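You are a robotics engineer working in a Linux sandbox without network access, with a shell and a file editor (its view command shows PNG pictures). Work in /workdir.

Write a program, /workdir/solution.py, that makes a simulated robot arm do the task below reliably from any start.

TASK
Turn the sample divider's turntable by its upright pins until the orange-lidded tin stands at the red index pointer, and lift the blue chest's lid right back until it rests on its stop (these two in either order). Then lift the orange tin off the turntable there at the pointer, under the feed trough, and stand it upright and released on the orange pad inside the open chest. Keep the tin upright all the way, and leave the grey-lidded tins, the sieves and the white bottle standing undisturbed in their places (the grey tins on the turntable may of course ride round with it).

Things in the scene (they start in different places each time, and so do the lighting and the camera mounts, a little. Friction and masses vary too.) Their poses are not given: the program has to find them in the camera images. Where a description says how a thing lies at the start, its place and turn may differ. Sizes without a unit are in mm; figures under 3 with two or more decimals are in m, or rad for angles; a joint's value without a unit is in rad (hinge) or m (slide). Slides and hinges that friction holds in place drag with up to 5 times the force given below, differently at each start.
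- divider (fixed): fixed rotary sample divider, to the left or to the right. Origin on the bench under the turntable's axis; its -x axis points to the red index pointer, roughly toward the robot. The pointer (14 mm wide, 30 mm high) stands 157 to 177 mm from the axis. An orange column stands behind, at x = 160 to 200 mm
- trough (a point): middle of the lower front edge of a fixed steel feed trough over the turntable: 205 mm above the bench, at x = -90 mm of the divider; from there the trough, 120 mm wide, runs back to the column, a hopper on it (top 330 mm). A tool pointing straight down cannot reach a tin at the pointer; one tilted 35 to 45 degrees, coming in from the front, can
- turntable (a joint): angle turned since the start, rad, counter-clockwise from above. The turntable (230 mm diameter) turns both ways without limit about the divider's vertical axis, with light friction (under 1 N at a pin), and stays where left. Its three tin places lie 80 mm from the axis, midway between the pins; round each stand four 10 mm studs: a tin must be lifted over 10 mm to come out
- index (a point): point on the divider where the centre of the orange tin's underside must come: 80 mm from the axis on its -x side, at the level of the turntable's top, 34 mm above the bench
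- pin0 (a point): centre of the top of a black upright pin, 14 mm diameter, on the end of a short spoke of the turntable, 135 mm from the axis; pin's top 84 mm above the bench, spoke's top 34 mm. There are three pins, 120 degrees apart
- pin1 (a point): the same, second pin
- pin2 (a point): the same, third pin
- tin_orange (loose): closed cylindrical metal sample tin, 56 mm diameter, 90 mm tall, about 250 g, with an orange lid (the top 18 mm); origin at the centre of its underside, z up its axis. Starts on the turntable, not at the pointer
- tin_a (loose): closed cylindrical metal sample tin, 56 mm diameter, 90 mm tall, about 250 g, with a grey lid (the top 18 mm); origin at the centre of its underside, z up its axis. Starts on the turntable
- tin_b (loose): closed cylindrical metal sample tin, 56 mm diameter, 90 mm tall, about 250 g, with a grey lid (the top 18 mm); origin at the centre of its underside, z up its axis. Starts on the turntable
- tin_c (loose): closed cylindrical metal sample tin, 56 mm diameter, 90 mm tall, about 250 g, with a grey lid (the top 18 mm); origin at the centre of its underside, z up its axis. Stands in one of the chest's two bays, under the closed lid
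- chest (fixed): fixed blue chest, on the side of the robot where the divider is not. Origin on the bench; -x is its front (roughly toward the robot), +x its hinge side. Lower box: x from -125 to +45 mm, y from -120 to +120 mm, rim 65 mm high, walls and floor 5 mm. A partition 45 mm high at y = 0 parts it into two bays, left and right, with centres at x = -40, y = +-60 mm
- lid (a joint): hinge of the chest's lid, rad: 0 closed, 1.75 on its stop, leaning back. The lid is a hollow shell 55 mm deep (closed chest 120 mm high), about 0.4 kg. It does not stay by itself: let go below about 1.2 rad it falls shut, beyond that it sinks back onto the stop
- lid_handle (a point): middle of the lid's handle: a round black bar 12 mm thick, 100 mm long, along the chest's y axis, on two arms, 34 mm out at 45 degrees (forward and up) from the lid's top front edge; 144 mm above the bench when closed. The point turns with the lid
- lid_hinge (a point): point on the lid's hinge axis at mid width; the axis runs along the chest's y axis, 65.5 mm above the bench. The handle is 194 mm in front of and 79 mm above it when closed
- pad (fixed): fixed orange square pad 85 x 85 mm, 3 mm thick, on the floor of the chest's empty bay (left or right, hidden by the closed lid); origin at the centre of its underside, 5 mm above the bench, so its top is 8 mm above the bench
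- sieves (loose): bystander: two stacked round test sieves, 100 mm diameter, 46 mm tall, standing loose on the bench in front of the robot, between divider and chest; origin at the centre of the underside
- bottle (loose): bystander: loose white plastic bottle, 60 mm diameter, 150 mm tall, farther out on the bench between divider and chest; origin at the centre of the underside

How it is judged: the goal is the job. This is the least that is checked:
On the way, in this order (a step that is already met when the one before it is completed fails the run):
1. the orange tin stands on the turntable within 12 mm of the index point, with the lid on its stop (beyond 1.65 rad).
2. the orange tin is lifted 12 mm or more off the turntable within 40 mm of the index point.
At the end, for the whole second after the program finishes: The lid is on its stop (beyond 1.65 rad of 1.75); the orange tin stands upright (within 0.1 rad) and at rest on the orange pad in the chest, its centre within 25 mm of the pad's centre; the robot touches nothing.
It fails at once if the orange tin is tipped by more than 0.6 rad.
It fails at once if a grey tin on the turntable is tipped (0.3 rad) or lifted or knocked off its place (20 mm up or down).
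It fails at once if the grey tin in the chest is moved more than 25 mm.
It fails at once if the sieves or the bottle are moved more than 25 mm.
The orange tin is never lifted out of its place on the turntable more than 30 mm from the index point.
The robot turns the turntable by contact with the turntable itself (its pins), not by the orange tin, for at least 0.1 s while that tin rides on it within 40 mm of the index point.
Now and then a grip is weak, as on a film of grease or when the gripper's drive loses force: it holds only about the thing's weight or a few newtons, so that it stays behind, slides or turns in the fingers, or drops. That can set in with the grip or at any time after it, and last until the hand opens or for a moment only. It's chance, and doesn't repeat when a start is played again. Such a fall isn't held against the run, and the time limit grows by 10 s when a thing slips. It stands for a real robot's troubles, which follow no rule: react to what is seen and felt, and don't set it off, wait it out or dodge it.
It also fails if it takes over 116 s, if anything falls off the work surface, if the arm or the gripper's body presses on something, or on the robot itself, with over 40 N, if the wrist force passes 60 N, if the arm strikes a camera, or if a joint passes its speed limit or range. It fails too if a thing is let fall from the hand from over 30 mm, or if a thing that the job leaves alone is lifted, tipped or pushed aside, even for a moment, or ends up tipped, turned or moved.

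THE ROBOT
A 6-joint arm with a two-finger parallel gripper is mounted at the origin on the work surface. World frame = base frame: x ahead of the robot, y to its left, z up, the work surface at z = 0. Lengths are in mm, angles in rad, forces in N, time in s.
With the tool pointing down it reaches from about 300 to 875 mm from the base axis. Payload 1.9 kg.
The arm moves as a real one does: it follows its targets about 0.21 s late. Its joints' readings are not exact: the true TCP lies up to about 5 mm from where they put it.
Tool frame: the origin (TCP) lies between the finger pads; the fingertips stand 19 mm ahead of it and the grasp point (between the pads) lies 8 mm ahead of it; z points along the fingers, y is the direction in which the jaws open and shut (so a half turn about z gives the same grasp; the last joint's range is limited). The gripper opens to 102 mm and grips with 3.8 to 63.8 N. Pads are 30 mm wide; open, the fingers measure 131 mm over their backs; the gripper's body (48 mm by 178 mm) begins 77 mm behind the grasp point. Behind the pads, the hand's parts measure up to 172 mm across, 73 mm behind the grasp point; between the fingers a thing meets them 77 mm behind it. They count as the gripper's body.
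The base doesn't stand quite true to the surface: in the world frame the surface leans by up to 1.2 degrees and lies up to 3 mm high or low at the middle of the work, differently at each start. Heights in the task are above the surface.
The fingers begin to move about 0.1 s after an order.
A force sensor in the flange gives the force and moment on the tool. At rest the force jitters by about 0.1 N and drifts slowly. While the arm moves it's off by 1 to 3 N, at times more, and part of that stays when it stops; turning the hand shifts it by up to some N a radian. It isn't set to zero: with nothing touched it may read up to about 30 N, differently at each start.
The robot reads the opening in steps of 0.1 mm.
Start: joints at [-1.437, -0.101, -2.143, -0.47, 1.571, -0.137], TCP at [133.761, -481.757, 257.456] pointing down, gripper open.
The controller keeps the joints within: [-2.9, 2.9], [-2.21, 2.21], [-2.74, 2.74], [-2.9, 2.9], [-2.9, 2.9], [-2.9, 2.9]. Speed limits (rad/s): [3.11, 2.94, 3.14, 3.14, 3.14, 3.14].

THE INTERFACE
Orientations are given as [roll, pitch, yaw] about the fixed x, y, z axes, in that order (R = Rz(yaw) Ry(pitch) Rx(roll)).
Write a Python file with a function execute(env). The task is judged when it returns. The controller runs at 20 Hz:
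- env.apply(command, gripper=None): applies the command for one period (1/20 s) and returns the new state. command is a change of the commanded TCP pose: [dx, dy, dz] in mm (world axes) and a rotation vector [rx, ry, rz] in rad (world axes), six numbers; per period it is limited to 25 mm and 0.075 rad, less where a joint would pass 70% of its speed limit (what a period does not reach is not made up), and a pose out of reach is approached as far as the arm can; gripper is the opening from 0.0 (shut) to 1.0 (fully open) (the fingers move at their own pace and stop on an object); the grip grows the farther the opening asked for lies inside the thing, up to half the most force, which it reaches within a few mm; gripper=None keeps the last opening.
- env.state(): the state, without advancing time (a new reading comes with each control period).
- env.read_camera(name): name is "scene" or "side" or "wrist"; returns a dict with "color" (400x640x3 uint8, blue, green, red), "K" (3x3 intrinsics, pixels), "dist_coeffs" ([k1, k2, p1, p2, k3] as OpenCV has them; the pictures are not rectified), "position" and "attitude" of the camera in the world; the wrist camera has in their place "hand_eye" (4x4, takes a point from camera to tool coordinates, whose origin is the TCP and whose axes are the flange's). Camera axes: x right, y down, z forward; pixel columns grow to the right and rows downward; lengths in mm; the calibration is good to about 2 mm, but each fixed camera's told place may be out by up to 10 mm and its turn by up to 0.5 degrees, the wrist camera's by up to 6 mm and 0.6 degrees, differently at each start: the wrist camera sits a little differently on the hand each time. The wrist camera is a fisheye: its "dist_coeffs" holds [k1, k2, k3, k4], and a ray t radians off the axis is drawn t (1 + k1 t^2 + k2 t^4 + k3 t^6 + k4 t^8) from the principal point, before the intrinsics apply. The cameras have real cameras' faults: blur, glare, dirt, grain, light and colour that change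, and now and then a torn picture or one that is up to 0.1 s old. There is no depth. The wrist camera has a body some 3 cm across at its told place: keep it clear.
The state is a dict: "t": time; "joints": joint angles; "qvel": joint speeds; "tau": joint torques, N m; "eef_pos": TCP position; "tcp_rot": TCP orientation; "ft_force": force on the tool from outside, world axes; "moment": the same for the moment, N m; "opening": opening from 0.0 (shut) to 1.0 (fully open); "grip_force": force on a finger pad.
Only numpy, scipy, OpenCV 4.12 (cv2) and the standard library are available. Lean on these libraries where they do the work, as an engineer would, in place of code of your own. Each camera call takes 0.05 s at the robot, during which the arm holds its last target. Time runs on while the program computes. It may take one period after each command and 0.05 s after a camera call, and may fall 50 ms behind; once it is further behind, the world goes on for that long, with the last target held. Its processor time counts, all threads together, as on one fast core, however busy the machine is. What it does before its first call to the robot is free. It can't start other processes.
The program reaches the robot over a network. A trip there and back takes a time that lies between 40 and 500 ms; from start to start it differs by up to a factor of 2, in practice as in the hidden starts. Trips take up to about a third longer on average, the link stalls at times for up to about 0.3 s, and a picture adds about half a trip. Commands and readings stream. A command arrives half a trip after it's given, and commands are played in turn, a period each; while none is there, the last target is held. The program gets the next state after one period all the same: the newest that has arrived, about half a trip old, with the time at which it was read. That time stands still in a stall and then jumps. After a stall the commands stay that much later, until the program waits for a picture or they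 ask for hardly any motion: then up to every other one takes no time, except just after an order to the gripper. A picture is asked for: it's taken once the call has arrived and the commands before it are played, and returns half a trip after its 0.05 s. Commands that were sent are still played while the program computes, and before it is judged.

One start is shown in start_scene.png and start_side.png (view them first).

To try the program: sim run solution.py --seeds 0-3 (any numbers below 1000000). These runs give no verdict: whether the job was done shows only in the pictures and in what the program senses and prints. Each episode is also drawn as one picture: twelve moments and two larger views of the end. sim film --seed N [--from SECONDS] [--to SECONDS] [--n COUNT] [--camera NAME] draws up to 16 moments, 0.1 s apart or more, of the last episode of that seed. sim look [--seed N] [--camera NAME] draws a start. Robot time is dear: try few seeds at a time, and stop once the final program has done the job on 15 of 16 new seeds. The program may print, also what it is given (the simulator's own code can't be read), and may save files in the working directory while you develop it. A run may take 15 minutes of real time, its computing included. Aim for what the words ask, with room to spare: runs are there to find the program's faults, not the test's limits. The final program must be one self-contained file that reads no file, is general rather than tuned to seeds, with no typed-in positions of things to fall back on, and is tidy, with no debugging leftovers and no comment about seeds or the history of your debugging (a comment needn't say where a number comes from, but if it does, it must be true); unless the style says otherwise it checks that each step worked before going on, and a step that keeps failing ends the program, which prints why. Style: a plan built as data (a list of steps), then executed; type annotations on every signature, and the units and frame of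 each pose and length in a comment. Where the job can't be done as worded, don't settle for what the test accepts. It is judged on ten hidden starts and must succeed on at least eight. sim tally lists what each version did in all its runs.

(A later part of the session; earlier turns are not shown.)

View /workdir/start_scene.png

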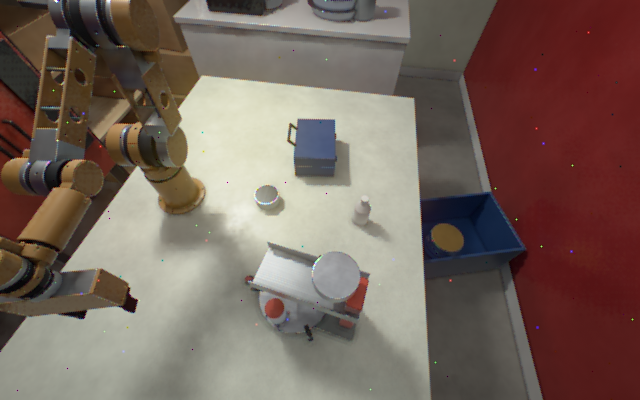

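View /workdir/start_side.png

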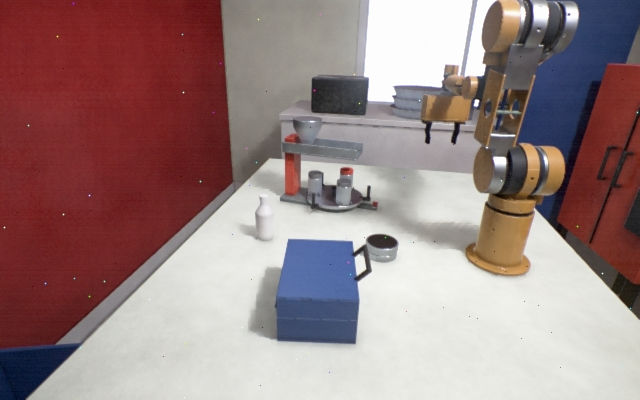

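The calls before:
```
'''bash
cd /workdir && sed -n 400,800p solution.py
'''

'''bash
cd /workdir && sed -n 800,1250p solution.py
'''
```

```text


# ---------------------------------------------------------------------------- vision

class Picture:
    """The median of three frames from one camera (which removes torn ones), as colour cues."""

    def __init__(self, shots: list[dict], tool: Pose, opening: float) -> None:
        """The TCP pose (mm, world) and the jaw opening (mm) are those at which the frames were taken."""
        shot = shots[-1]
        self.tool, self.opening = tool, opening
        self.matrix, self.distortion = np.array(shot["K"]), np.array(shot["dist_coeffs"])
        self.on_wrist = "hand_eye" in shot
        # The camera's told pose: mm, world.
        self.pose = tool @ shot["hand_eye"] if self.on_wrist else from_rpy(shot["position"], shot["attitude"])
        image = np.sort([s["color"] for s in shots], axis=0)[len(shots) // 2]
        image = cv2.GaussianBlur(cv2.medianBlur(image, 3).astype(np.float32), (0, 0), 0.7)
        self.shape = image.shape[:2]
        bench = self.project(lattice(np.arange(*WORK_X, 20), np.arange(*WORK_Y, 20), [0]), self.pose)
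        columns, rows = bench[sample(self.clear_view(self.pose), bench) > 1].astype(int).T
        blue, green, red = cv2.split(image / np.percentile(image[rows, columns], 65, axis=0).astype(np.float32))
        level = (blue + green + red + 0.5) / 3
        # Linear cues place edges without bias; hues tell areas apart however they are lit.
        self.cues = {"blue": blue - 1.3 * red, "orange": red - green, "dark": 1 - green}
        thin_and_dark = cv2.morphologyEx(green, cv2.MORPH_BLACKHAT, np.ones((11, 11)))
        self.hues = {"blue": (blue - red) / level, "orange": (red - green - np.abs(green - blue)) / level,
                     "dark": cv2.dilate(thin_and_dark, np.ones((3, 3)))}

    def project(self, points: Array, camera: Pose) -> Array:
        """Pixels of points (mm, world) for the camera at a pose (mm, world)."""
        x, y, z = np.moveaxis(to_local(camera, points), -1, 0)
        if self.on_wrist:
            side = np.hypot(x, y) + 1e-9
            angle = np.minimum(np.arctan2(side, z), 1.7)
            gain = angle * np.polyval([*self.distortion[::-1], 1], angle ** 2) / side
            u, v = x * gain, y * gain
        else:
            k1, k2, p1, p2, k3 = self.distortion
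            x, y = x / np.maximum(z, 1), y / np.maximum(z, 1)
            r2 = np.minimum(x * x + y * y, 2.0)
            gain = np.polyval([k3, k2, k1, 1], r2)
            u = x * gain + 2 * p1 * x * y + p2 * (r2 + 2 * x * x)
            v = y * gain + 2 * p2 * x * y + p1 * (r2 + 2 * y * y)
        return np.stack([u, v], -1) * np.diag(self.matrix)[:2] + self.matrix[:2, 2]

    def ignore_orange(self, solid: Solid, pose: Pose) -> None:
        """Blank the orange hue over and just round a solid at a pose (mm, world)."""
        points = to_parent(pose, lattice([-1, 0, 1], [-1, 0, 1], [-1, 0, 1]) * (solid.half + 8))
        cv2.fillConvexPoly(self.hues["orange"], cv2.convexHull(self.project(points, self.pose).astype(np.int32)), 0)

    def clear_view(self, camera: Pose) -> Array:
        """For the camera at a pose (mm, world), a mask: 0 on the hand's body, 1 on the fingers, else 2."""
        mask = np.full(self.shape, 2, np.uint8)
        if self.on_wrist:
            gap = self.opening / 2
            finger = np.vstack([lattice([-15, 15], [gap + 1, gap + 8], [19, -11]),  # mm, tool frame
                                lattice([-15, 15], [gap + 10, gap + 26], [-45, -69])])
            body = np.vstack([lattice([21], np.arange(-90, 91, 15), [-76]),         # mm, tool frame
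                              [[24, 90, -110], [24, 90, -150], [0, 0, -150], [24, -90, -150], [24, -90, -110]]])
            for side in (-1, 1):
                pixels = self.project(to_parent(self.tool, finger * [1, side, 1]), camera)
                cv2.fillConvexPoly(mask, cv2.convexHull(pixels.astype(np.int32)), 1)
            cv2.fillPoly(mask, [self.project(to_parent(self.tool, body), camera).astype(np.int32)], 0)
        return cv2.erode(mask, np.ones((5, 5), np.uint8), borderValue=0)


def sample(layer: Array, pixels: Array) -> Array:
    """An image layer's values at pixels; zero outside it."""
    return map_coordinates(layer, [pixels[..., 1], pixels[..., 0]], order=1)


def evidence(pictures: Sequence[Picture], colour: str, probes: Array, places: Array) -> Array:
    """Per picture and place (x, y in mm and heading in rad; world), the mean hue at probes (mm, its frame)."""
    cos, sin = np.cos(places[:, 2:]), np.sin(places[:, 2:])
    x, y, z = np.asarray(probes).T
    points = np.stack([places[:, :1] + cos * x - sin * y, places[:, 1:2] + sin * x + cos * y, z + 0 * cos], -1)
    return np.array([np.clip(sample(p.hues[colour], p.project(points, p.pose)), 0, 0.6).mean(1) for p in pictures])


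def search_chest(pictures: Sequence[Picture]) -> Array:
    """The shut chest's rough x, y (mm) and heading (rad) in the world, from its blue top."""
    places = lattice(np.arange(*WORK_X, 12), np.arange(*WORK_Y, 12), [0])
    top = lattice([-100, -40, 20], [-90, 0, 90], [110])  # mm, chest frame
    return refine_chest(pictures, places[np.argmax(evidence(pictures, "blue", top, places).prod(0))], 0.7)


def refine_chest(pictures: Sequence[Picture], guess: Array, swing: float) -> Array:
    """The best x, y (mm) and heading (rad) in the world for the shut chest near a guess, turning up to swing (rad)."""
    places = guess + lattice(np.arange(-54, 55, 6), np.arange(-54, 55, 6), np.linspace(-swing, swing, 25))
    sides = np.vstack([lattice([-1, 1], [-0.9, -0.6, 0.6, 0.9], [0]), lattice([-0.9, -0.3, 0.3, 0.9], [-1, 1], [0])])
    inside, outside = (sides * [85 + margin, 120 + margin, 0] + [-40, 0, 120] for margin in (-7, 9))  # mm, chest frame
    score = evidence(pictures, "blue", inside, places) - 0.6 * evidence(pictures, "blue", outside, places)
    return places[np.argmax(score.sum(0))]


def table_evidence(pictures: Sequence[Picture], places: Array) -> Array:
    """Per place of the divider (x, y in mm and heading in rad; world) and table angle, how well tin and pins show."""
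    turned = (places[:, None] + np.outer(TABLE_ANGLES, [0, 0, 1])).reshape(-1, 3)
    lid = to_parent(SEAT, lattice([-14, 14], [-14, 14], [TIN_HEIGHT - 4]))  # mm, table frame
    pin = lattice([-PIN_CIRCLE], [0], [50, 72])                             # mm, along a spoke
    pins = np.vstack([to_parent(turn(z=k * THIRD), pin) for k in (0.5, 1.5, 2.5)])
    score = evidence(pictures, "orange", lid, turned) + 2 * evidence(pictures, "dark", pins, turned)
    return score.sum(0).reshape(len(places), -1)


def search_divider(pictures: Sequence[Picture]) -> list[Array]:
    """Distinct guesses at the divider's x, y (mm) and heading (rad) in the world and the orange tin's angle (rad)."""
    places = lattice(np.arange(*WORK_X, 8), np.arange(*WORK_Y, 8), [0])
    column = lattice([-12, 12], [-28, 28], [25, 70, 120, 170, 255])  # mm from the column's foot, world axes
    foot = places[np.argmax(evidence(pictures, "orange", column, places).prod(0))]
    x, y, heading = (foot + lattice([-8, 0, 8], [-16, -8, 0, 8, 16], np.arange(-0.6, 0.61, 0.03))).T
    places = np.c_[x - 180 * np.cos(heading), y - 180 * np.sin(heading), heading]
    pointer = lattice([-172, -162], [-5, 5], [25])                   # mm, divider frame
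    fixed = 2 * evidence(pictures, "orange", column + [180, 0, 0], places)
    fixed += evidence(pictures, "orange", pointer, places)

    scores = (fixed.sum(0)[:, None] + table_evidence(pictures, places)).ravel()
    layouts = np.c_[np.repeat(places, len(TABLE_ANGLES), axis=0), np.tile(TABLE_ANGLES, len(places))]
    guesses = []
    for _ in range(5):
        guesses.append(layouts[np.argmax(scores)])
        scores[np.all(np.abs(wrap(layouts[:, 2:] - guesses[-1][2:])) < [0.1, 0.25], axis=1)] = -np.inf
    return guesses


def search_tin(pictures: Sequence[Picture], near: Array, levels: Array) -> list[Array]:
    """Likely feet (mm, world) of a tin standing near a point (mm, world) at these levels (mm, world z), best first."""
    steps = np.arange(-180, 181, 6)
    places = lattice(near[0] + steps, near[1] + steps, [0])
    angles = np.linspace(0, 2 * np.pi, 8, endpoint=False)
    ring = TIN_RADIUS * np.c_[np.cos(angles), np.sin(angles), 0 * angles]  # mm, tin frame
    scores = np.array([(evidence(pictures, "orange", 0.7 * ring + [0, 0, top], places)
                        - evidence(pictures, "orange", 1.4 * ring + [0, 0, top], places)).sum(0)
                       for top in levels + TIN_HEIGHT])
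    best = scores.max(1)
    return [np.r_[places[scores[i].argmax(), :2], levels[i]] for i in np.argsort(-best) if best[i] > 0.5]


# The estimate's parts (mm and rad).
BENCH = slice(0, 3)     # height at the middle of the work; lean about world x and y
CHEST = slice(3, 6)     # x, y and heading, bench frame
DIVIDER = slice(6, 9)   # likewise
TABLE = 9               # the orange tin's place from the pointer, counter-clockwise
LAYOUT = slice(3, 10)   # those three together
LID = 10                # hinge angle
TIN = slice(11, 16)     # the tin's shift and lean from where it is expected, tin frame
MOUNT = slice(16, 22)   # the wrist camera's shift and turn from its told pose, camera frame
VIEW = slice(22, 28)    # likewise for the latest picture alone
START_SPREAD = np.r_[2, 0.012, 0.012,             # standard deviations: bench
                     [15, 15, 0.06] * 2,          # chest and divider
                     0.1, 0.001,                  # table and lid
                     1, 1, 0.2, 0.001, 0.001,     # tin
                     [3] * 3, [0.005] * 3,        # mount
                     [1] * 6]                     # view; set anew for each picture
NEAR_SEARCH, WIDE_SEARCH = (12, 7, 4, 3), (24, 16, 10, 6, 4, 3)  # pixels searched across an edge, round by round
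EDGE_NOISE = 2.0        # pixels; generous, as neighbouring samples err alike


class Scene:
    """The estimate of where everything is, with its covariance."""

    def __init__(self) -> None:
        self.solids = build_model()
        self.x = np.zeros(len(START_SPREAD))
        self.covariance = np.diag(START_SPREAD ** 2)
        self.tool = np.eye(4)                          # TCP pose at the latest picture: mm, world
        self.tin_on, self.tin_at = "table", SEAT       # what carries the tin, and where: mm, that frame

    def frames(self, x: Array | None = None) -> dict[str, Pose]:
        """All frames (mm, world) by name, for the estimate or for a trial value of it."""
        x = self.x if x is None else x
        middle = np.mean(WORK_X)
        bench = shift(middle, 0, x[BENCH][0]) @ turn(*x[BENCH][1:]) @ shift(-middle)
        chest = bench @ shift(*x[CHEST][:2]) @ turn(z=x[CHEST][2])
        divider = bench @ shift(*x[DIVIDER][:2]) @ turn(z=x[DIVIDER][2])
        frames = {"bench": bench, "chest": chest, "lid": chest @ HINGE @ turn(y=x[LID]),
                  "divider": divider, "table": divider @ turn(z=x[TABLE]), "tool": self.tool}
        frames["tin"] = frames[self.tin_on] @ self.tin_at @ shift(*x[TIN][:3]) @ turn(*x[TIN][3:])
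        return frames

    def __getitem__(self, name: str) -> Pose:
        """One frame: mm, world."""
        return self.frames()[name]

    def placed(self, without: Sequence[str] = ()) -> list[tuple[Solid, Pose]]:
        """The solids, but for some bodies', with their poses (mm, world)."""
        frames = self.frames()
        return [(solid, frames[solid.body] @ solid.place) for solid in self.solids if solid.body not in without]

    def expect(self, part: slice | int, value: Array | float, spread: Sequence[float] | float) -> None:
        """Replace a part of the estimate by a new guess with this standard deviation (mm, rad)."""
        index = np.atleast_1d(np.arange(len(self.x))[part])
        self.x[index] = value
        self.covariance[index, :] = self.covariance[:, index] = 0
        self.covariance[index, index] = np.square(spread)

    def expect_tin(self, carrier: str, place: Pose, spread: Sequence[float]) -> None:
        """Expect the tin at a place (mm) in the carrier's frame, give or take a spread (mm, rad; tin frame)."""
        self.tin_on, self.tin_at = carrier, place
        self.expect(TIN, 0.0, spread)

    def camera(self, picture: Picture, x: Array) -> Pose:
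        """The corrected pose (mm, world) of a picture's camera."""
        error = x[VIEW] + x[MOUNT] * picture.on_wrist
        return picture.pose @ shift(*error[:3]) @ turn(*error[3:])

    def hidden_below(self, owners: Array) -> Array:
        """The mask value up to which these solids are hidden: the fingers do not hide the lid of a tin they hold."""
        return np.array([0 if (solid.body, self.tin_on) == ("tin", "tool") else 1 for solid in self.solids])[owners]

    def edges(self, picture: Picture, clear: Array) -> tuple[Array, Array, Array, Array]:
        """The colour edges that should show: each sample's solid, point (mm, world), pixel and outward normal."""
        placed, camera = self.placed(), self.camera(picture, self.x)
        eye, parts = camera[:3, 3], []
        for i, (solid, pose) in enumerate(placed):
            if solid.colour:
                edge, outward = outline(solid, to_local(pose, eye))
                parts.append((np.full(len(edge), i), to_parent(pose, edge), outward @ pose[:3, :3].T))
        owners, points, outward = map(np.concatenate, zip(*parts))
        inner, outer = first_hit(placed, eye, np.vstack([points - 2 * outward, points + 5 * outward])).reshape(2, -1)
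        colours = np.array([solid.colour for solid in self.solids] + [""])
        contrast = (colours[outer] != colours[owners]) & ((colours[owners] != "dark") | (colours[outer] == ""))
        pixels = picture.project(points, camera)
        normals = picture.project(points + outward, camera) - pixels
        normals /= np.linalg.norm(normals, axis=1, keepdims=True) + 1e-9
        keep = (inner == owners) & contrast & (sample(clear, pixels) > self.hidden_below(owners))
        return owners[keep], points[keep], pixels[keep], normals[keep]

    def find_edges(self, picture: Picture, clear: Array, reach: float) -> tuple[Array, Array, Array, Array]:
        """Search reach pixels across each edge: its body, its offset (pixels), whether found, and the Jacobian."""
        owners, points, pixels, normals = self.edges(picture, clear)
        colours = np.array([solid.colour for solid in self.solids])[owners]
        bodies = np.array([solid.body for solid in self.solids])[owners]
        offsets = np.arange(-reach - 1, reach + 1.01, 0.25)
        probes = pixels[:, None] + offsets[:, None] * normals[:, None]
        profiles = np.zeros(probes.shape[:2])
        for colour, cue in picture.cues.items():
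            profiles[colours == colour] = sample(cue, probes[colours == colour])
        offsets = offsets[4:-4]
        visible = sample(clear, probes[:, 4:-4]) > self.hidden_below(owners)[:, None]
        drops = (profiles[:, :-8] - profiles[:, 8:]) * visible  # over two pixels
        best = np.argmax(drops * np.exp(-0.25 * (offsets / reach) ** 2), axis=1)
        found = (drops[np.arange(len(best)), best] > 0.08) & (np.abs(offsets[best]) < reach)

        members = {name: bodies == name for name in np.unique(bodies)}
        frames, nudge = self.frames(), 1e-5
        local = {name: to_local(frames[name], points[rows]) for name, rows in members.items()}
        jacobian = np.empty((len(points), len(self.x)))
        for i, trial in enumerate(self.x + nudge * np.eye(len(self.x))):
            frames = self.frames(trial)
            for name, rows in members.items():
                points[rows] = to_parent(frames[name], local[name])
            moved = picture.project(points, self.camera(picture, trial)) - pixels
            jacobian[:, i] = np.sum(moved * normals, 1) / nudge
        return bodies, offsets[best], found, jacobian

    def fit(self, picture: Picture, reaches: Sequence[float]) -> dict[str, float]:
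        """Update the estimate from a picture; returns for each body the share of its edges that match."""
        self.tool = picture.tool
        self.expect(VIEW, 0.0, [0.8] * 3 + [0.002] * 3 if picture.on_wrist else [5] * 3 + [0.005] * 3)
        clear = picture.clear_view(self.camera(picture, self.x))
        prior, prior_information = self.x, np.linalg.inv(self.covariance)
        for reach in reaches:
            bodies, offsets, found, jacobian = self.find_edges(picture, clear, reach)
            misses = offsets
            for scale in reach / np.array([1, 2, 3, 3]):
                weighted = jacobian.T * (found / (1 + (misses / scale) ** 2) ** 2 / EDGE_NOISE ** 2)
                information = prior_information + weighted @ jacobian
                step = np.linalg.solve(information, weighted @ offsets + prior_information @ (prior - self.x))
                misses = offsets - jacobian @ step
            self.x = self.x + step
        self.covariance = np.linalg.inv(information)
        matched = found & (np.abs(misses) < 1.8)
        return {name: matched[bodies == name].sum() / max(np.sum(bodies == name), 18) for name in self.frames()}


# ---------------------------------------------------------------------------- routes

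ROUTE_MARGIN = 20.0   # mm sought between the hand and anything else
ROUTE_SLACK = 18.0    # mm sought to the arm's limits
TIN_SPHERES = lattice([0], [0], [18, 45, 72], [30])  # x, y, z, radius: mm, tin frame


def clearances(obstacles: list[tuple[Solid, Pose]], spheres: Array, poses: Array, floor: float) -> Array:
    """Per TCP pose (mm, world), the gaps (mm) from the links and the hand's spheres (mm, tool frame) to obstacles.

    The hand's spheres also keep above a floor (mm, world z).
    """
    hand = spheres[:, :3] @ poses[:, :3, :3].transpose(0, 2, 1) + poses[:, None, :3, 3]
    gaps = distance_to(obstacles, np.hstack([hand, link_centres(poses)]))
    gaps[:, :len(spheres)] = np.minimum(gaps[:, :len(spheres)], hand[..., 2] - floor)
    return gaps - np.r_[spheres[:, 3], LINK_SPHERES[:, 2]]


def room_for(obstacles: list[tuple[Solid, Pose]], spheres: Array, options: Array) -> Array:
    """Per run of TCP poses (mm, world), the least gap (mm) from the arm and the hand's spheres to the obstacles."""
    return clearances(obstacles, spheres, options.reshape(-1, 4, 4), 0).reshape(len(options), -1).min(1)


def merits(options: Array, room: Array) -> Array:
    """Per run of TCP poses (mm, world), the lesser of its slack and its room (mm), counted up to what is sought."""
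    slack = inverse(options.reshape(-1, 4, 4))[1].reshape(len(options), -1).min(1)
    return np.minimum(np.minimum(slack, room), ROUTE_SLACK)


def best_of(options: Array, room: Array) -> int:
    """Index of the first run of TCP poses (mm, world) with enough slack and room (mm), else of the best."""
    merit = merits(options, room)
    require(merit.max() > 3, "no pose for it is both reachable and clear")
    return int(np.argmax(merit))


def plan_route(obstacles: list[tuple[Solid, Pose]], spheres: Array, start: Pose, goal: Pose,
               climb_cost: float) -> Array:
    """A clear, reachable path between TCP poses (mm, world): an arc round the base, bent by a spline as needed."""
    count = 36
    share = np.linspace(0, 1, count)
    arc = line(start, goal, count)
    ends = np.array([complex(*start[:2, 3]), complex(*goal[:2, 3])])
    around = np.interp(share, [0, 1], np.abs(ends)) * np.exp(1j * np.interp(share, [0, 1], np.angle(ends)))
    arc[:, 0, 3], arc[:, 1, 3] = around.real, around.imag
    basis = BSpline.design_matrix(share, np.r_[0, 0, 0, np.linspace(0, 1, 5), 1, 1, 1], 3).toarray()[:, 1:-1]
    lever = 150.0  # mm that count as much as one rad of heading

    def bent(bends: Array) -> Array:
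        """The arc with its control points moved by rows of x, y, z and heading times lever (mm, world)."""
        change, poses = basis @ bends.reshape(-1, 4), arc.copy()
        poses[:, :3, 3] += change[:, :3]
        poses[:, :3, :3] = Rotation.from_euler("z", change[:, 3:] / lever).as_matrix() @ arc[:, :3, :3]
        return poses

    def costs(bends: Array) -> Array:
        """Missing clearance and slack, and the detour (mm)."""
        poses = bent(bends)
        detour = np.diff(basis @ bends.reshape(-1, 4), axis=0) * [1, 1, climb_cost, 1]
        return np.r_[np.maximum(ROUTE_MARGIN - clearances(obstacles, spheres, poses, SIEVES_TOP), 0).ravel(),
                     np.maximum(ROUTE_SLACK - inverse(poses)[1], 0), 0.25 * detour.ravel()]

    for first_guess in ([0, 0, 0, 0], [-60, 0, 0, 0], [-40, 0, 120, 0]):  # mm, world
        bends = np.tile(np.array(first_guess, float), basis.shape[1])
        if costs(bends).any():
            bends = least_squares(costs, bends, x_scale=30, ftol=0.02, max_nfev=20).x
        poses = bent(bends)
        gaps = clearances(obstacles, spheres, poses, SIEVES_TOP).min(1)
        if gaps.min() > min(ROUTE_MARGIN / 2, gaps[0] - 3, gaps[-1] - 3) and reachable(poses[1:]):
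            return poses
    raise Setback("there is no clear route")


# ---------------------------------------------------------------------------- the job

TRAVEL_SPEED, CARRY_SPEED, WORK_SPEED, ARC_SPEED, NEAR_SPEED = 380.0, 170.0, 110.0, 80.0, 60.0  # mm/s
LEAST_TRAVEL_TIME = 1.3     # s; short routes are taken slowly, or smoothing would cut their bends
STANDOFF = 55.0             # mm back along the tool's z from which a thing is approached
WIDE = 94.0                 # mm between the pads on the way to the tin
NARROW = 48.0               # mm between the pads on the way to a pin or the handle
PLAY = 3.0                  # mm left round a pin or the handle, so that it can turn and slide
HANDLE_DEPTH = 5.0          # mm along the tool's z at which the bar is held
PIN_GRIP_HEIGHT = 68.0      # mm above the bench
PIN_LIFT = 45.0             # mm straight up from there that clear the pin
COMFORT = 10.0              # mm of slack and room below which a shorter stroke is preferred
INDEX_TOLERANCE = 0.06      # rad of the turntable
TIN_TILT = 0.7              # rad of the tool toward the tin
TIN_GRIP_HEIGHT = 66.0      # mm, tin frame
TIN_LIFT = 22.0             # mm straight up from where the tin stands
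CARRY_HEIGHT = 92.0         # mm from the bench to the tin's underside
RELEASE_OPENING = 72.0      # mm between the pads inside a bay
SLIDE_NOISE = 3.0           # mm of apparent slide in the fingers that is ignored
MOST_SLIDE = 6.0            # mm of slide on lifting beyond which the tin is grasped again
CREEP_STEP = 0.2            # mm per period while feeling for a surface
TOUCH_FORCE = 1.5           # N of support that shows the tin has landed
FIRM_GRIP = 15.0            # N on a pad
PAD_TOLERANCE = 15.0        # mm from the pad's centre
GOOD_MATCH = 0.45           # share of a body's edges that must be found where it is expected
SURE_MATCH = 0.7            # likewise, for a tin that has been loose


def standoff(pose: Pose) -> Pose:
    """The TCP pose (mm, world) from which this one is approached."""
    return pose @ shift(z=-STANDOFF)


class Job:
    """The robot, the estimate and the moves that the steps share."""

    def __init__(self, env: Any) -> None:
        self.env, self.arm, self.scene = env, Arm(env), Scene()
        self.pad = np.eye(4)                 # centre of the pad's top: mm, chest frame
        self.held = np.eye(4)                # the tin while it is in the hand: mm, tool frame
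        self.last_seen: Array | None = None  # the tin's foot (mm, world) while the hand has it or has lost it

    def photograph(self, camera: str) -> Picture:
        """A picture taken with the arm at rest."""
        if camera == "wrist":
            self.arm.settle()
        shots = [self.env.read_camera(camera) for _ in range(3)]
        self.arm.state = self.env.state()
        return Picture(shots, self.arm.measured(), self.arm.opening)

    def adopt(self, picture: Picture, body: str, reaches: Sequence[float] = NEAR_SEARCH,
              least: float = GOOD_MATCH) -> bool:
```

```text
              least: float = GOOD_MATCH) -> bool:
        """Fit the estimate to a picture; keep the result if at least this share of the body's edges match."""
        trial = copy.deepcopy(self.scene)
        found = trial.fit(picture, reaches)[body] > least
        if found:
            self.scene = trial
        return found

    def look(self, body: str, reaches: Sequence[float] = NEAR_SEARCH) -> None:
        """Refine the estimate with the wrist camera, which must show the named body; a second try searches wider."""
        require(self.adopt(self.photograph("wrist"), body, reaches)
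                or self.adopt(self.photograph("wrist"), body, WIDE_SEARCH),
                f"the wrist camera does not show the {body} where it is expected")

    def travel(self, goal: Pose) -> None:
        """Take the empty hand to a TCP pose (mm, world) by a clear route."""
        spheres = hand_spheres(self.arm.opening, self.arm.ordered)  # the jaws may still be moving
        route = plan_route(self.scene.placed(), spheres, self.arm.target, goal, climb_cost=1.0)
        length = np.linalg.norm(np.diff(route[:, :3, 3], axis=0), axis=1).sum()
        self.arm.follow(route, np.clip(length / LEAST_TRAVEL_TIME, NEAR_SPEED, TRAVEL_SPEED))

    def let_go(self, opening: float, away: Pose) -> None:
        """Open the jaws (mm) and withdraw to a TCP pose (mm, world)."""
        self.arm.work_jaws(opening)
        self.arm.move(away, WORK_SPEED)

    def overview(self, body: str, x: float, y: float, z: float, heading: float) -> Pose:
        """A clear TCP pose (mm, world) for looking down from a position (mm) and heading (rad) in a body's frame."""
        options = np.array([self.scene[body] @ shift(x, y, z + rise) @ pointing(tilt, heading)
                            for rise, tilt in lattice([0, 60, 120], [0.3, 0.15, 0])])
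        return options[best_of(options, room_for(self.scene.placed(), hand_spheres(JAWS), options))]

    def chest_view(self) -> Pose:
        """The TCP pose (mm, world) from which the wrist camera sees the whole chest."""
        return self.overview("chest", -135, 0, 235, 0)

    def handle_path(self) -> Array:
        """TCP poses (mm, world): a standoff, the handle's arc from shut to just short of the stop, a standoff."""
        chest, angles = self.scene["chest"], np.linspace(0, LID_STOP - 0.03, 30)
        bars = [chest @ shift(*to_parent(HINGE @ turn(y=angle), HANDLE[:3, 3])) for angle in angles]
        across = turn(z=-np.sign(chest[1, 3]) * np.pi / 2)  # jaws across the bar, camera away from the divider
        paths = []
        for most, lean, least in lattice([0.75, 0.65, 0.55, 0.4], [0, 0.25, 0.45, 0.6], [-0.17, -0.08, 0]):
            # Pads nearly square to the bar's motion let it slide instead of wedging against the hinge.
            tilts = np.clip(0.95 - angles, least, most)
            leans = lean * (1 - angles / angles[-1])  # rad sideways, which keeps the wrist off the base
            arc = [bar @ pointing(tilt) @ across @ turn(y=-side) @ shift(z=-HANDLE_DEPTH)
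                   for bar, tilt, side in zip(bars, tilts, leans)]
            paths.append([standoff(arc[0]), *arc, standoff(arc[-1])])
        options, obstacles = np.array(paths), self.scene.placed(without=["chest", "lid"])
        return options[best_of(options, room_for(obstacles, hand_spheres(NARROW), options))]

    def pin_paths(self, first: float, last: float) -> tuple[Array, Array]:
        """Ways to lead a pin between two angles (rad) from the pointer, and the room (mm) that each leaves.

        A way is a run of TCP poses (mm, world): one above the start, the arc, one above the end.
        """
        divider, angles = self.scene["divider"], np.linspace(first, last, 16)
        pins = [divider @ turn(z=angle) @ shift(-PIN_CIRCLE, 0, PIN_GRIP_HEIGHT) for angle in angles]
        skews = [0, 0.3, -0.3, 0.6, -0.6, 0.85, -0.85]  # rad between the tool's heading and the spoke
        choices, paths = lattice([0.55, 0.45, 0.7], skews, skews), []
        for tilt, first_skew, last_skew in choices:
            grip = pointing(tilt) @ shift(z=-GRASP_POINT)
            arc = [pin @ turn(z=skew) @ grip for pin, skew in zip(pins, np.linspace(first_skew, last_skew, len(pins)))]
            paths.append([shift(z=PIN_LIFT) @ arc[0], *arc, shift(z=PIN_LIFT) @ arc[-1]])
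        tins = rod("divider", shift(), TIN_RADIUS - SEAT[0, 3], (0, TABLE_TOP + TIN_HEIGHT))  # wherever they ride
        options, obstacles = np.array(paths), [*self.scene.placed(["table", "tin"]), (tins, divider @ tins.place)]
        askew = np.abs(choices[:, 1:]).max(1)  # skewed pads wedge the pin, so skew counts as lost room
        return options, np.minimum(room_for(obstacles, BODY_SPHERES, options), ROUTE_SLACK) - 12 * askew

    def pin_path(self, first: float, last: float) -> Array:
        """The best of those ways: TCP poses (mm, world) between two angles (rad) from the pointer."""
        options, room = self.pin_paths(first, last)
        return options[best_of(options, room)]

    def choose_stroke(self) -> tuple[float, float]:
        """The longest comfortable stroke: its pin's angle from the tin, and from the pointer at the end (rad)."""
        angle = wrap(self.scene.x[TABLE])
        inner = np.sign(self.scene["divider"][1, 3])  # the sign of pin angles on the side toward the chest
        strokes = []
        for ahead, outer_end, inner_end in lattice(np.array([0.5, 1.5, 2.5]) * THIRD, [-1.1, -2.45], [1.1, 0.35]):
            first = wrap(angle + ahead)
            last = inner * np.clip(inner * (first - angle), outer_end, inner_end)
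            gain = round((first - last) * np.sign(angle), 3)  # rad that it brings the tin nearer
            if -2.6 < inner * first < 1.2 and min(abs(angle), 0.3) - 0.01 < gain < abs(angle) + 0.01:
                strokes.append((-gain, max(abs(first), abs(last)), ahead, first, last))
        require(bool(strokes), "no pin is within reach")
        tried = {}
        for _, _, ahead, first, last in sorted(set(strokes)):
            tried[ahead, last] = merits(*self.pin_paths(first, last)).max()
            if tried[ahead, last] > COMFORT:
                break
        return max(tried, key=tried.get)

    def tin_grasp(self) -> tuple[Pose, float]:
        """A clear TCP pose (mm, world) for grasping the standing tin, and the jaw opening (mm) to come with."""
        tin, obstacles = self.scene["tin"], self.scene.placed(without=["tin"])
        fixtures = [self.scene["divider"], self.scene["chest"]]
        centre = fixtures[np.argmin([np.linalg.norm((frame - tin)[:2, 3]) for frame in fixtures])]
        centre[:3, 3] = to_parent(tin, [0, 0, TIN_GRIP_HEIGHT])
        choices = lattice([0, 0.3, -0.3, 0.6, -0.6, 1, -1, 1.5, -1.5], [TIN_TILT, 0.5, 0.3])  # heading, tilt: rad
        grasps = [centre @ pointing(tilt, heading) @ shift(z=-GRASP_POINT) for heading, tilt in choices]
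        sweeps = np.array([[*line(standoff(grasp), grasp, 4), shift(z=TIN_LIFT) @ grasp] for grasp in grasps])
        openings = (WIDE, RELEASE_OPENING)
        room = np.array([room_for(obstacles, hand_spheres(opening), sweeps) for opening in openings])
        room = np.minimum(room + 10, ROUTE_SLACK)  # the spheres are oversize
        best = best_of(sweeps, room.max(0))
        return grasps[best], openings[np.argmax(room[:, best])]

    def holds_tin(self) -> bool:
        """Whether the hand is shut on the tin."""
        return self.scene.tin_on == "tool" and abs(self.arm.opening - 2 * TIN_RADIUS) < 4

    def watch_grip(self) -> None:
        """Note where the held tin is, and stop the move if it has left the fingers."""
        require(self.holds_tin(), "the tin has slipped out of the fingers")
        self.last_seen = (self.arm.measured() @ self.held)[:3, 3]

    def knows_tin(self) -> bool:
        """Whether the tin is in the hand or has been seen standing since the hand last went for it."""
        return self.last_seen is None or self.holds_tin()

    def tin_is_placed(self) -> bool:
        """Whether the tin is known to stand upright near the middle of the pad."""
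        tin = np.linalg.inv(self.scene["chest"] @ self.pad) @ self.scene["tin"]  # mm from the pad's top, chest axes
        return self.last_seen is None and np.linalg.norm(tin[:3, 3]) < PAD_TOLERANCE and tin[2, 2] > np.cos(0.08)

    def lid_is_open(self) -> bool:
        """Whether the lid is believed to rest on its stop."""
        return self.scene.x[LID] > LID_STOP - 0.07

    def release_tin(self) -> None:
        """Open the jaws and draw the hand back, or else up, from where the tin is or was."""
        here = self.arm.target
        ways_out = [away for away in (standoff(here), shift(z=STANDOFF) @ here) if reachable(line(here, away)[1:])]
        self.let_go(RELEASE_OPENING, ways_out[0] if ways_out else here)

    def measure_hold(self) -> float:
        """Measure how the tin sits in the hand; returns how far (mm) it has slid down since last measured."""
        self.watch_grip()
        self.scene.expect_tin("tool", self.held, [1.5, 1, 15, 0.005, 0.01])
        self.look("tin", WIDE_SEARCH)
        self.watch_grip()
        slide = -self.scene.x[TIN][2] if self.scene.x[TIN][2] < -SLIDE_NOISE else 0.0
        self.held = self.held @ shift(z=-slide)
        return slide

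    def tool_for_tin(self, place: Pose) -> Pose:
        """The TCP pose (mm, world) that puts the held tin at a place (mm, world)."""
        return place @ np.linalg.inv(self.held)

    def feel_down(self, depth: float) -> None:
        """Creep down until something takes the tin's weight, by no more than a depth (mm)."""
        self.arm.settle()
        hanging = self.arm.state["ft_force"][2]
        for _ in range(int(depth / CREEP_STEP)):
            self.arm.send(shift(z=-CREEP_STEP) @ self.arm.target)
            self.watch_grip()
            if self.arm.state["ft_force"][2] - hanging > TOUCH_FORCE:
                self.arm.send(shift(z=4 * CREEP_STEP) @ self.arm.target)  # what the arm's lag would add
                return


def find_fixtures(job: Job) -> None:
    """Find the chest, the divider and the turntable's angle with the fixed cameras."""
    pictures = [job.photograph(camera) for camera in ("scene", "side")]
    chest, best = search_chest(pictures), 0.0
    for divider in search_divider(pictures):
        scene = Scene()
        scene.x[LAYOUT] = np.r_[chest, divider]
        matches = [scene.fit(picture, NEAR_SEARCH) for picture in pictures]
        shares = [np.mean([match[body] for match in matches]) for body in ("lid", "divider", "table")]
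        if min(shares) > GOOD_MATCH and max(match["tin"] for match in matches) > GOOD_MATCH and sum(shares) > best:
            job.scene, best = scene, sum(shares)
    require(best > 0, "the fixed cameras do not show the chest, the divider and the orange tin")


def measure_chest(job: Job) -> None:
    """Measure the shut chest afresh from above."""
    job.arm.set_jaws(JAWS)
    job.travel(job.chest_view())
    picture = job.photograph("wrist")
    job.scene.expect(CHEST, refine_chest([picture], job.scene.x[CHEST], 0.25), [10, 10, 0.05])
    require(job.adopt(picture, "lid"), "the wrist camera does not show the shut chest")


def open_lid(job: Job) -> None:
    """Take the handle between the pads and lead it back to the stop."""
    job.arm.set_jaws(NARROW)
    job.travel(job.handle_path()[0])
    job.look("lid")
    path = job.handle_path()[1:-1]
    job.arm.move(path[0], NEAR_SPEED)
    job.arm.settle()
    try:
        job.arm.work_jaws(HANDLE_WIDTH + PLAY)
        job.arm.follow(path, ARC_SPEED)
        job.arm.settle()
        job.scene.expect(LID, LID_STOP, 0.05)
    finally:
        job.let_go(NARROW, standoff(job.arm.target))


def check_lid(job: Job) -> None:
    """See whether the lid rests on its stop or has fallen shut."""
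    job.arm.set_jaws(JAWS)
    job.travel(job.chest_view())
    picture = job.photograph("wrist")
    if not job.adopt(picture, "lid"):
        job.scene.expect(LID, 0.0, 1e-3)
        if not job.adopt(picture, "lid"):
            job.scene.expect(LID, LID_STOP, 0.05)
            raise Setback("the lid is seen neither open nor shut")
    require(job.lid_is_open(), "the lid is not on its stop")


def find_pad(job: Job) -> None:
    """See which bay holds the orange pad."""
    picture, sides = job.photograph("wrist"), (-1, 1)
    orange = []
    for side in sides:
        probes = lattice([-25, 0, 25], [-25, 0, 25], [0]) + [BAY_X, side * BAY_Y, PAD_TOP]  # mm, chest frame
        orange.append(np.median(sample(picture.hues["orange"],
                                       picture.project(to_parent(job.scene["chest"], probes), picture.pose))))
    require(max(orange) > max(min(orange), 0) + 0.15, "neither bay shows the pad")
    side = sides[np.argmax(orange)]
    job.pad = shift(BAY_X, side * BAY_Y, PAD_TOP)
    job.scene.solids = build_model() + chest_contents(side)
    require(job.adopt(picture, "chest"), "the open chest does not match its model")


def measure_divider(job: Job) -> None:
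    """Measure the divider and the turntable's angle from the front quarter that faces the chest."""
    side = -np.sign(job.scene["divider"][1, 3])
    job.arm.set_jaws(JAWS)
    job.travel(job.overview("divider", -110, side * 160, 220, -side * 0.8))
    picture = job.photograph("wrist")
    job.scene.expect(TABLE, job.scene.x[TABLE], 0.1)
    if not job.adopt(picture, "table"):
        pictures = [picture, job.photograph("scene"), job.photograph("side")]
        job.scene.expect(TABLE, TABLE_ANGLES[np.argmax(table_evidence(pictures, job.scene.x[None, DIVIDER]))], 0.1)
        job.look("table")


def turn_table(job: Job) -> None:
    """Bring the orange tin to the pointer by leading pins round between the pads."""
    for _ in range(4):
        if abs(wrap(job.scene.x[TABLE])) < INDEX_TOLERANCE:
            return
        ahead, last = job.choose_stroke()
        beyond = -np.sign(wrap(job.scene.x[TABLE])) * PLAY / 2 / PIN_CIRCLE  # rad by which the pin trails the hand
        job.arm.set_jaws(NARROW)
        job.travel(job.pin_path(wrap(job.scene.x[TABLE] + ahead), last + beyond)[0])
        job.look("table")
        path = job.pin_path(wrap(job.scene.x[TABLE] + ahead), last + beyond)[1:-1]
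        job.arm.move(path[0], NEAR_SPEED)
        job.arm.settle()
        try:
            job.arm.work_jaws(PIN_WIDTH + PLAY)
            job.arm.follow(path, ARC_SPEED)
            job.arm.settle()
            job.scene.expect(TABLE, wrap(last - ahead), 0.05)
        finally:
            job.let_go(NARROW, shift(z=PIN_LIFT) @ job.arm.target)


def check_index(job: Job) -> None:
    """Look at the orange tin from the front, to see that it stands at the pointer."""
    job.arm.set_jaws(WIDE)
    job.travel(standoff(job.tin_grasp()[0]))
    job.look("tin")
    require(abs(wrap(job.scene.x[TABLE])) < INDEX_TOLERANCE, "the tin is not at the pointer")


def find_tin(job: Job) -> None:
    """After a slip or a bad placing, find where the tin stands."""
    x, y, z = to_local(job.scene["bench"], job.last_seen)  # mm, bench frame
    job.release_tin()
    job.scene.expect_tin("bench", shift(x, y, min(z, TABLE_TOP)), [1] * 5)  # for the route to keep clear of
    close = job.photograph("wrist")
    job.arm.set_jaws(JAWS)
    job.travel(job.overview("bench", max(x - 70, 340), y - np.copysign(140, y), 275, 0))
    wide = job.photograph("wrist")
    pictures = [close, wide, job.photograph("scene"), job.photograph("side")]
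    for solid, pose in job.scene.placed(without=["tin"]):
        if solid.colour == "orange":
            for picture in pictures:
                picture.ignore_orange(solid, pose)
    levels = to_parent(job.scene["bench"], lattice([x], [y], [0, PAD_TOP, TABLE_TOP, SIEVES_TOP]))[:, 2]
    for foot in search_tin(pictures, job.last_seen, levels):
        job.scene.expect_tin("bench", shift(*to_local(job.scene["bench"], foot)), [8, 8, 4, 0.01, 0.01])
        if any([job.adopt(picture, "tin", least=SURE_MATCH) for picture in (wide, close)]):
            job.last_seen = None
            return
    raise Setback("the tin is not standing anywhere near where it was lost")


def grasp_tin(job: Job) -> None:
    """Close the hand on the standing tin and lift it clear; if it does not come along, stand it back."""
    arm = job.arm
    job.last_seen = job.scene["tin"][:3, 3]
    grasp, opening = job.tin_grasp()
    arm.set_jaws(opening)
    if np.linalg.norm((standoff(grasp) - arm.target)[:3, 3]) > 15:
        job.travel(standoff(grasp))
        job.look("tin")
        grasp, _ = job.tin_grasp()
    arm.move(grasp, NEAR_SPEED)
    job.look("tin")
    tool, stand = job.scene.tool, job.scene["tin"]
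    tilt = np.arccos(-tool[:3, 2] @ job.scene["bench"][:3, 2])
    job.held = shift(*to_local(tool, stand[:3, 3]) * [1, 0, 1]) @ pointing(tilt).T  # the jaws centre it
    job.scene.expect_tin("tool", job.held, [1, 1, 1, 0.01, 0.01])
    arm.work_jaws(0)
    try:
        require(job.holds_tin(), "the fingers missed the tin")
        arm.move(shift(z=TIN_LIFT) @ grasp, NEAR_SPEED, job.watch_grip)
        require(job.measure_hold() < MOST_SLIDE, "the tin has slid down in the fingers")
        require(arm.state["grip_force"] > FIRM_GRIP, "the grip is weak")
    except Setback:
        above = (arm.target @ job.held - stand)[2, 3]  # mm that the tin hangs over where it stood
        arm.move(shift(z=-max(above - 3, 0)) @ arm.target, NEAR_SPEED / 2)
        job.release_tin()
        job.scene.expect_tin("bench", np.linalg.inv(job.scene["bench"]) @ stand, [4, 4, 3, 0.02, 0.02])
        if job.adopt(job.photograph("wrist"), "tin", least=SURE_MATCH):
            job.last_seen = None
        raise


def carry_tin(job: Job) -> None:
    """Carry the tin, upright, out from under the trough and to above the pad."""
    scene, arm = job.scene, job.arm
    x, y, z = to_local(scene["divider"], (arm.target @ job.held)[:3, 3])  # mm, divider frame
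    under_trough = x > -135 and abs(y) < 100
    upward = -arm.target[:3, 2] if under_trough else scene["bench"][:3, 2]
    arm.move(shift(*upward * max(CARRY_HEIGHT - z, 0) / upward[2]) @ arm.target, WORK_SPEED, job.watch_grip)
    tin = np.c_[to_parent(job.held, TIN_SPHERES[:, :3]), TIN_SPHERES[:, 3]]
    goal = job.tool_for_tin(scene["chest"] @ job.pad @ shift(z=CARRY_HEIGHT - PAD_TOP))
    spheres = np.vstack([hand_spheres(arm.opening), tin])
    route = plan_route(scene.placed(without=["tin"]), spheres, arm.target, goal, climb_cost=4.0)
    arm.follow(route, CARRY_SPEED, job.watch_grip)


def set_tin_down(job: Job) -> None:
    """Lower the tin until the pad takes its weight, and release it."""
    for height, speed in ((16, NEAR_SPEED), (2, NEAR_SPEED / 2)):  # mm above the pad
        job.measure_hold()
        job.arm.move(job.tool_for_tin(job.scene["chest"] @ job.pad @ shift(z=height)), speed, job.watch_grip)
    job.feel_down(12)
    job.release_tin()
    job.scene.expect_tin("chest", job.pad, [8, 8, 3, 0.02, 0.02])


def check_tin(job: Job) -> None:
    """See that the tin stands upright on the pad."""
    job.look("tin")
    job.last_seen = None
    require(job.tin_is_placed(), "the tin does not stand on the middle of the pad")


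# ---------------------------------------------------------------------------- the plan

@dataclass(frozen=True)
class Step:
    """One action, which raises a Setback if it does not work."""
    action: Callable[[Job], None]
    retry_from: Callable[[Job], None]              # the action to go back to after a setback
    unless: Sequence[Callable[[Job], bool]] = ()   # conditions, any of which makes the action needless
    tries: int = 3


PLAN = [
    Step(find_fixtures, retry_from=find_fixtures),
    Step(measure_chest, retry_from=measure_chest),
    Step(open_lid, retry_from=measure_chest, unless=[Job.lid_is_open]),
    Step(check_lid, retry_from=open_lid),
    Step(find_pad, retry_from=find_pad),
    Step(measure_divider, retry_from=measure_divider),
    Step(turn_table, retry_from=measure_divider),
    Step(check_index, retry_from=measure_divider),
    Step(find_tin, retry_from=find_tin, unless=[Job.knows_tin], tries=2),
    Step(grasp_tin, retry_from=find_tin, unless=[Job.holds_tin, Job.tin_is_placed]),
    Step(carry_tin, retry_from=find_tin, unless=[Job.tin_is_placed]),
    Step(set_tin_down, retry_from=find_tin, unless=[Job.tin_is_placed]),
    Step(check_tin, retry_from=find_tin),
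]


def execute(env: Any) -> None:
    """Work through the plan; a step that keeps failing ends the program."""
    job = Job(env)
    actions = [step.action for step in PLAN]
    failures = [0] * len(PLAN)
    index = 0
    while index < len(PLAN):
        step = PLAN[index]
        try:
            if not any(condition(job) for condition in step.unless):
                step.action(job)
            index += 1
        except Setback as setback:
            failures[index] += 1
            print(f"{job.arm.state['t']:.1f} s: {step.action.__name__} failed: {setback}")
            if failures[index] >= step.tries:
                print(f"Giving up: {step.action.__name__} failed {failures[index]} times.")
                return
            index = actions.index(step.retry_from)
    print(f"{job.arm.state['t']:.1f} s: done; the tin stands on the pad.")
```

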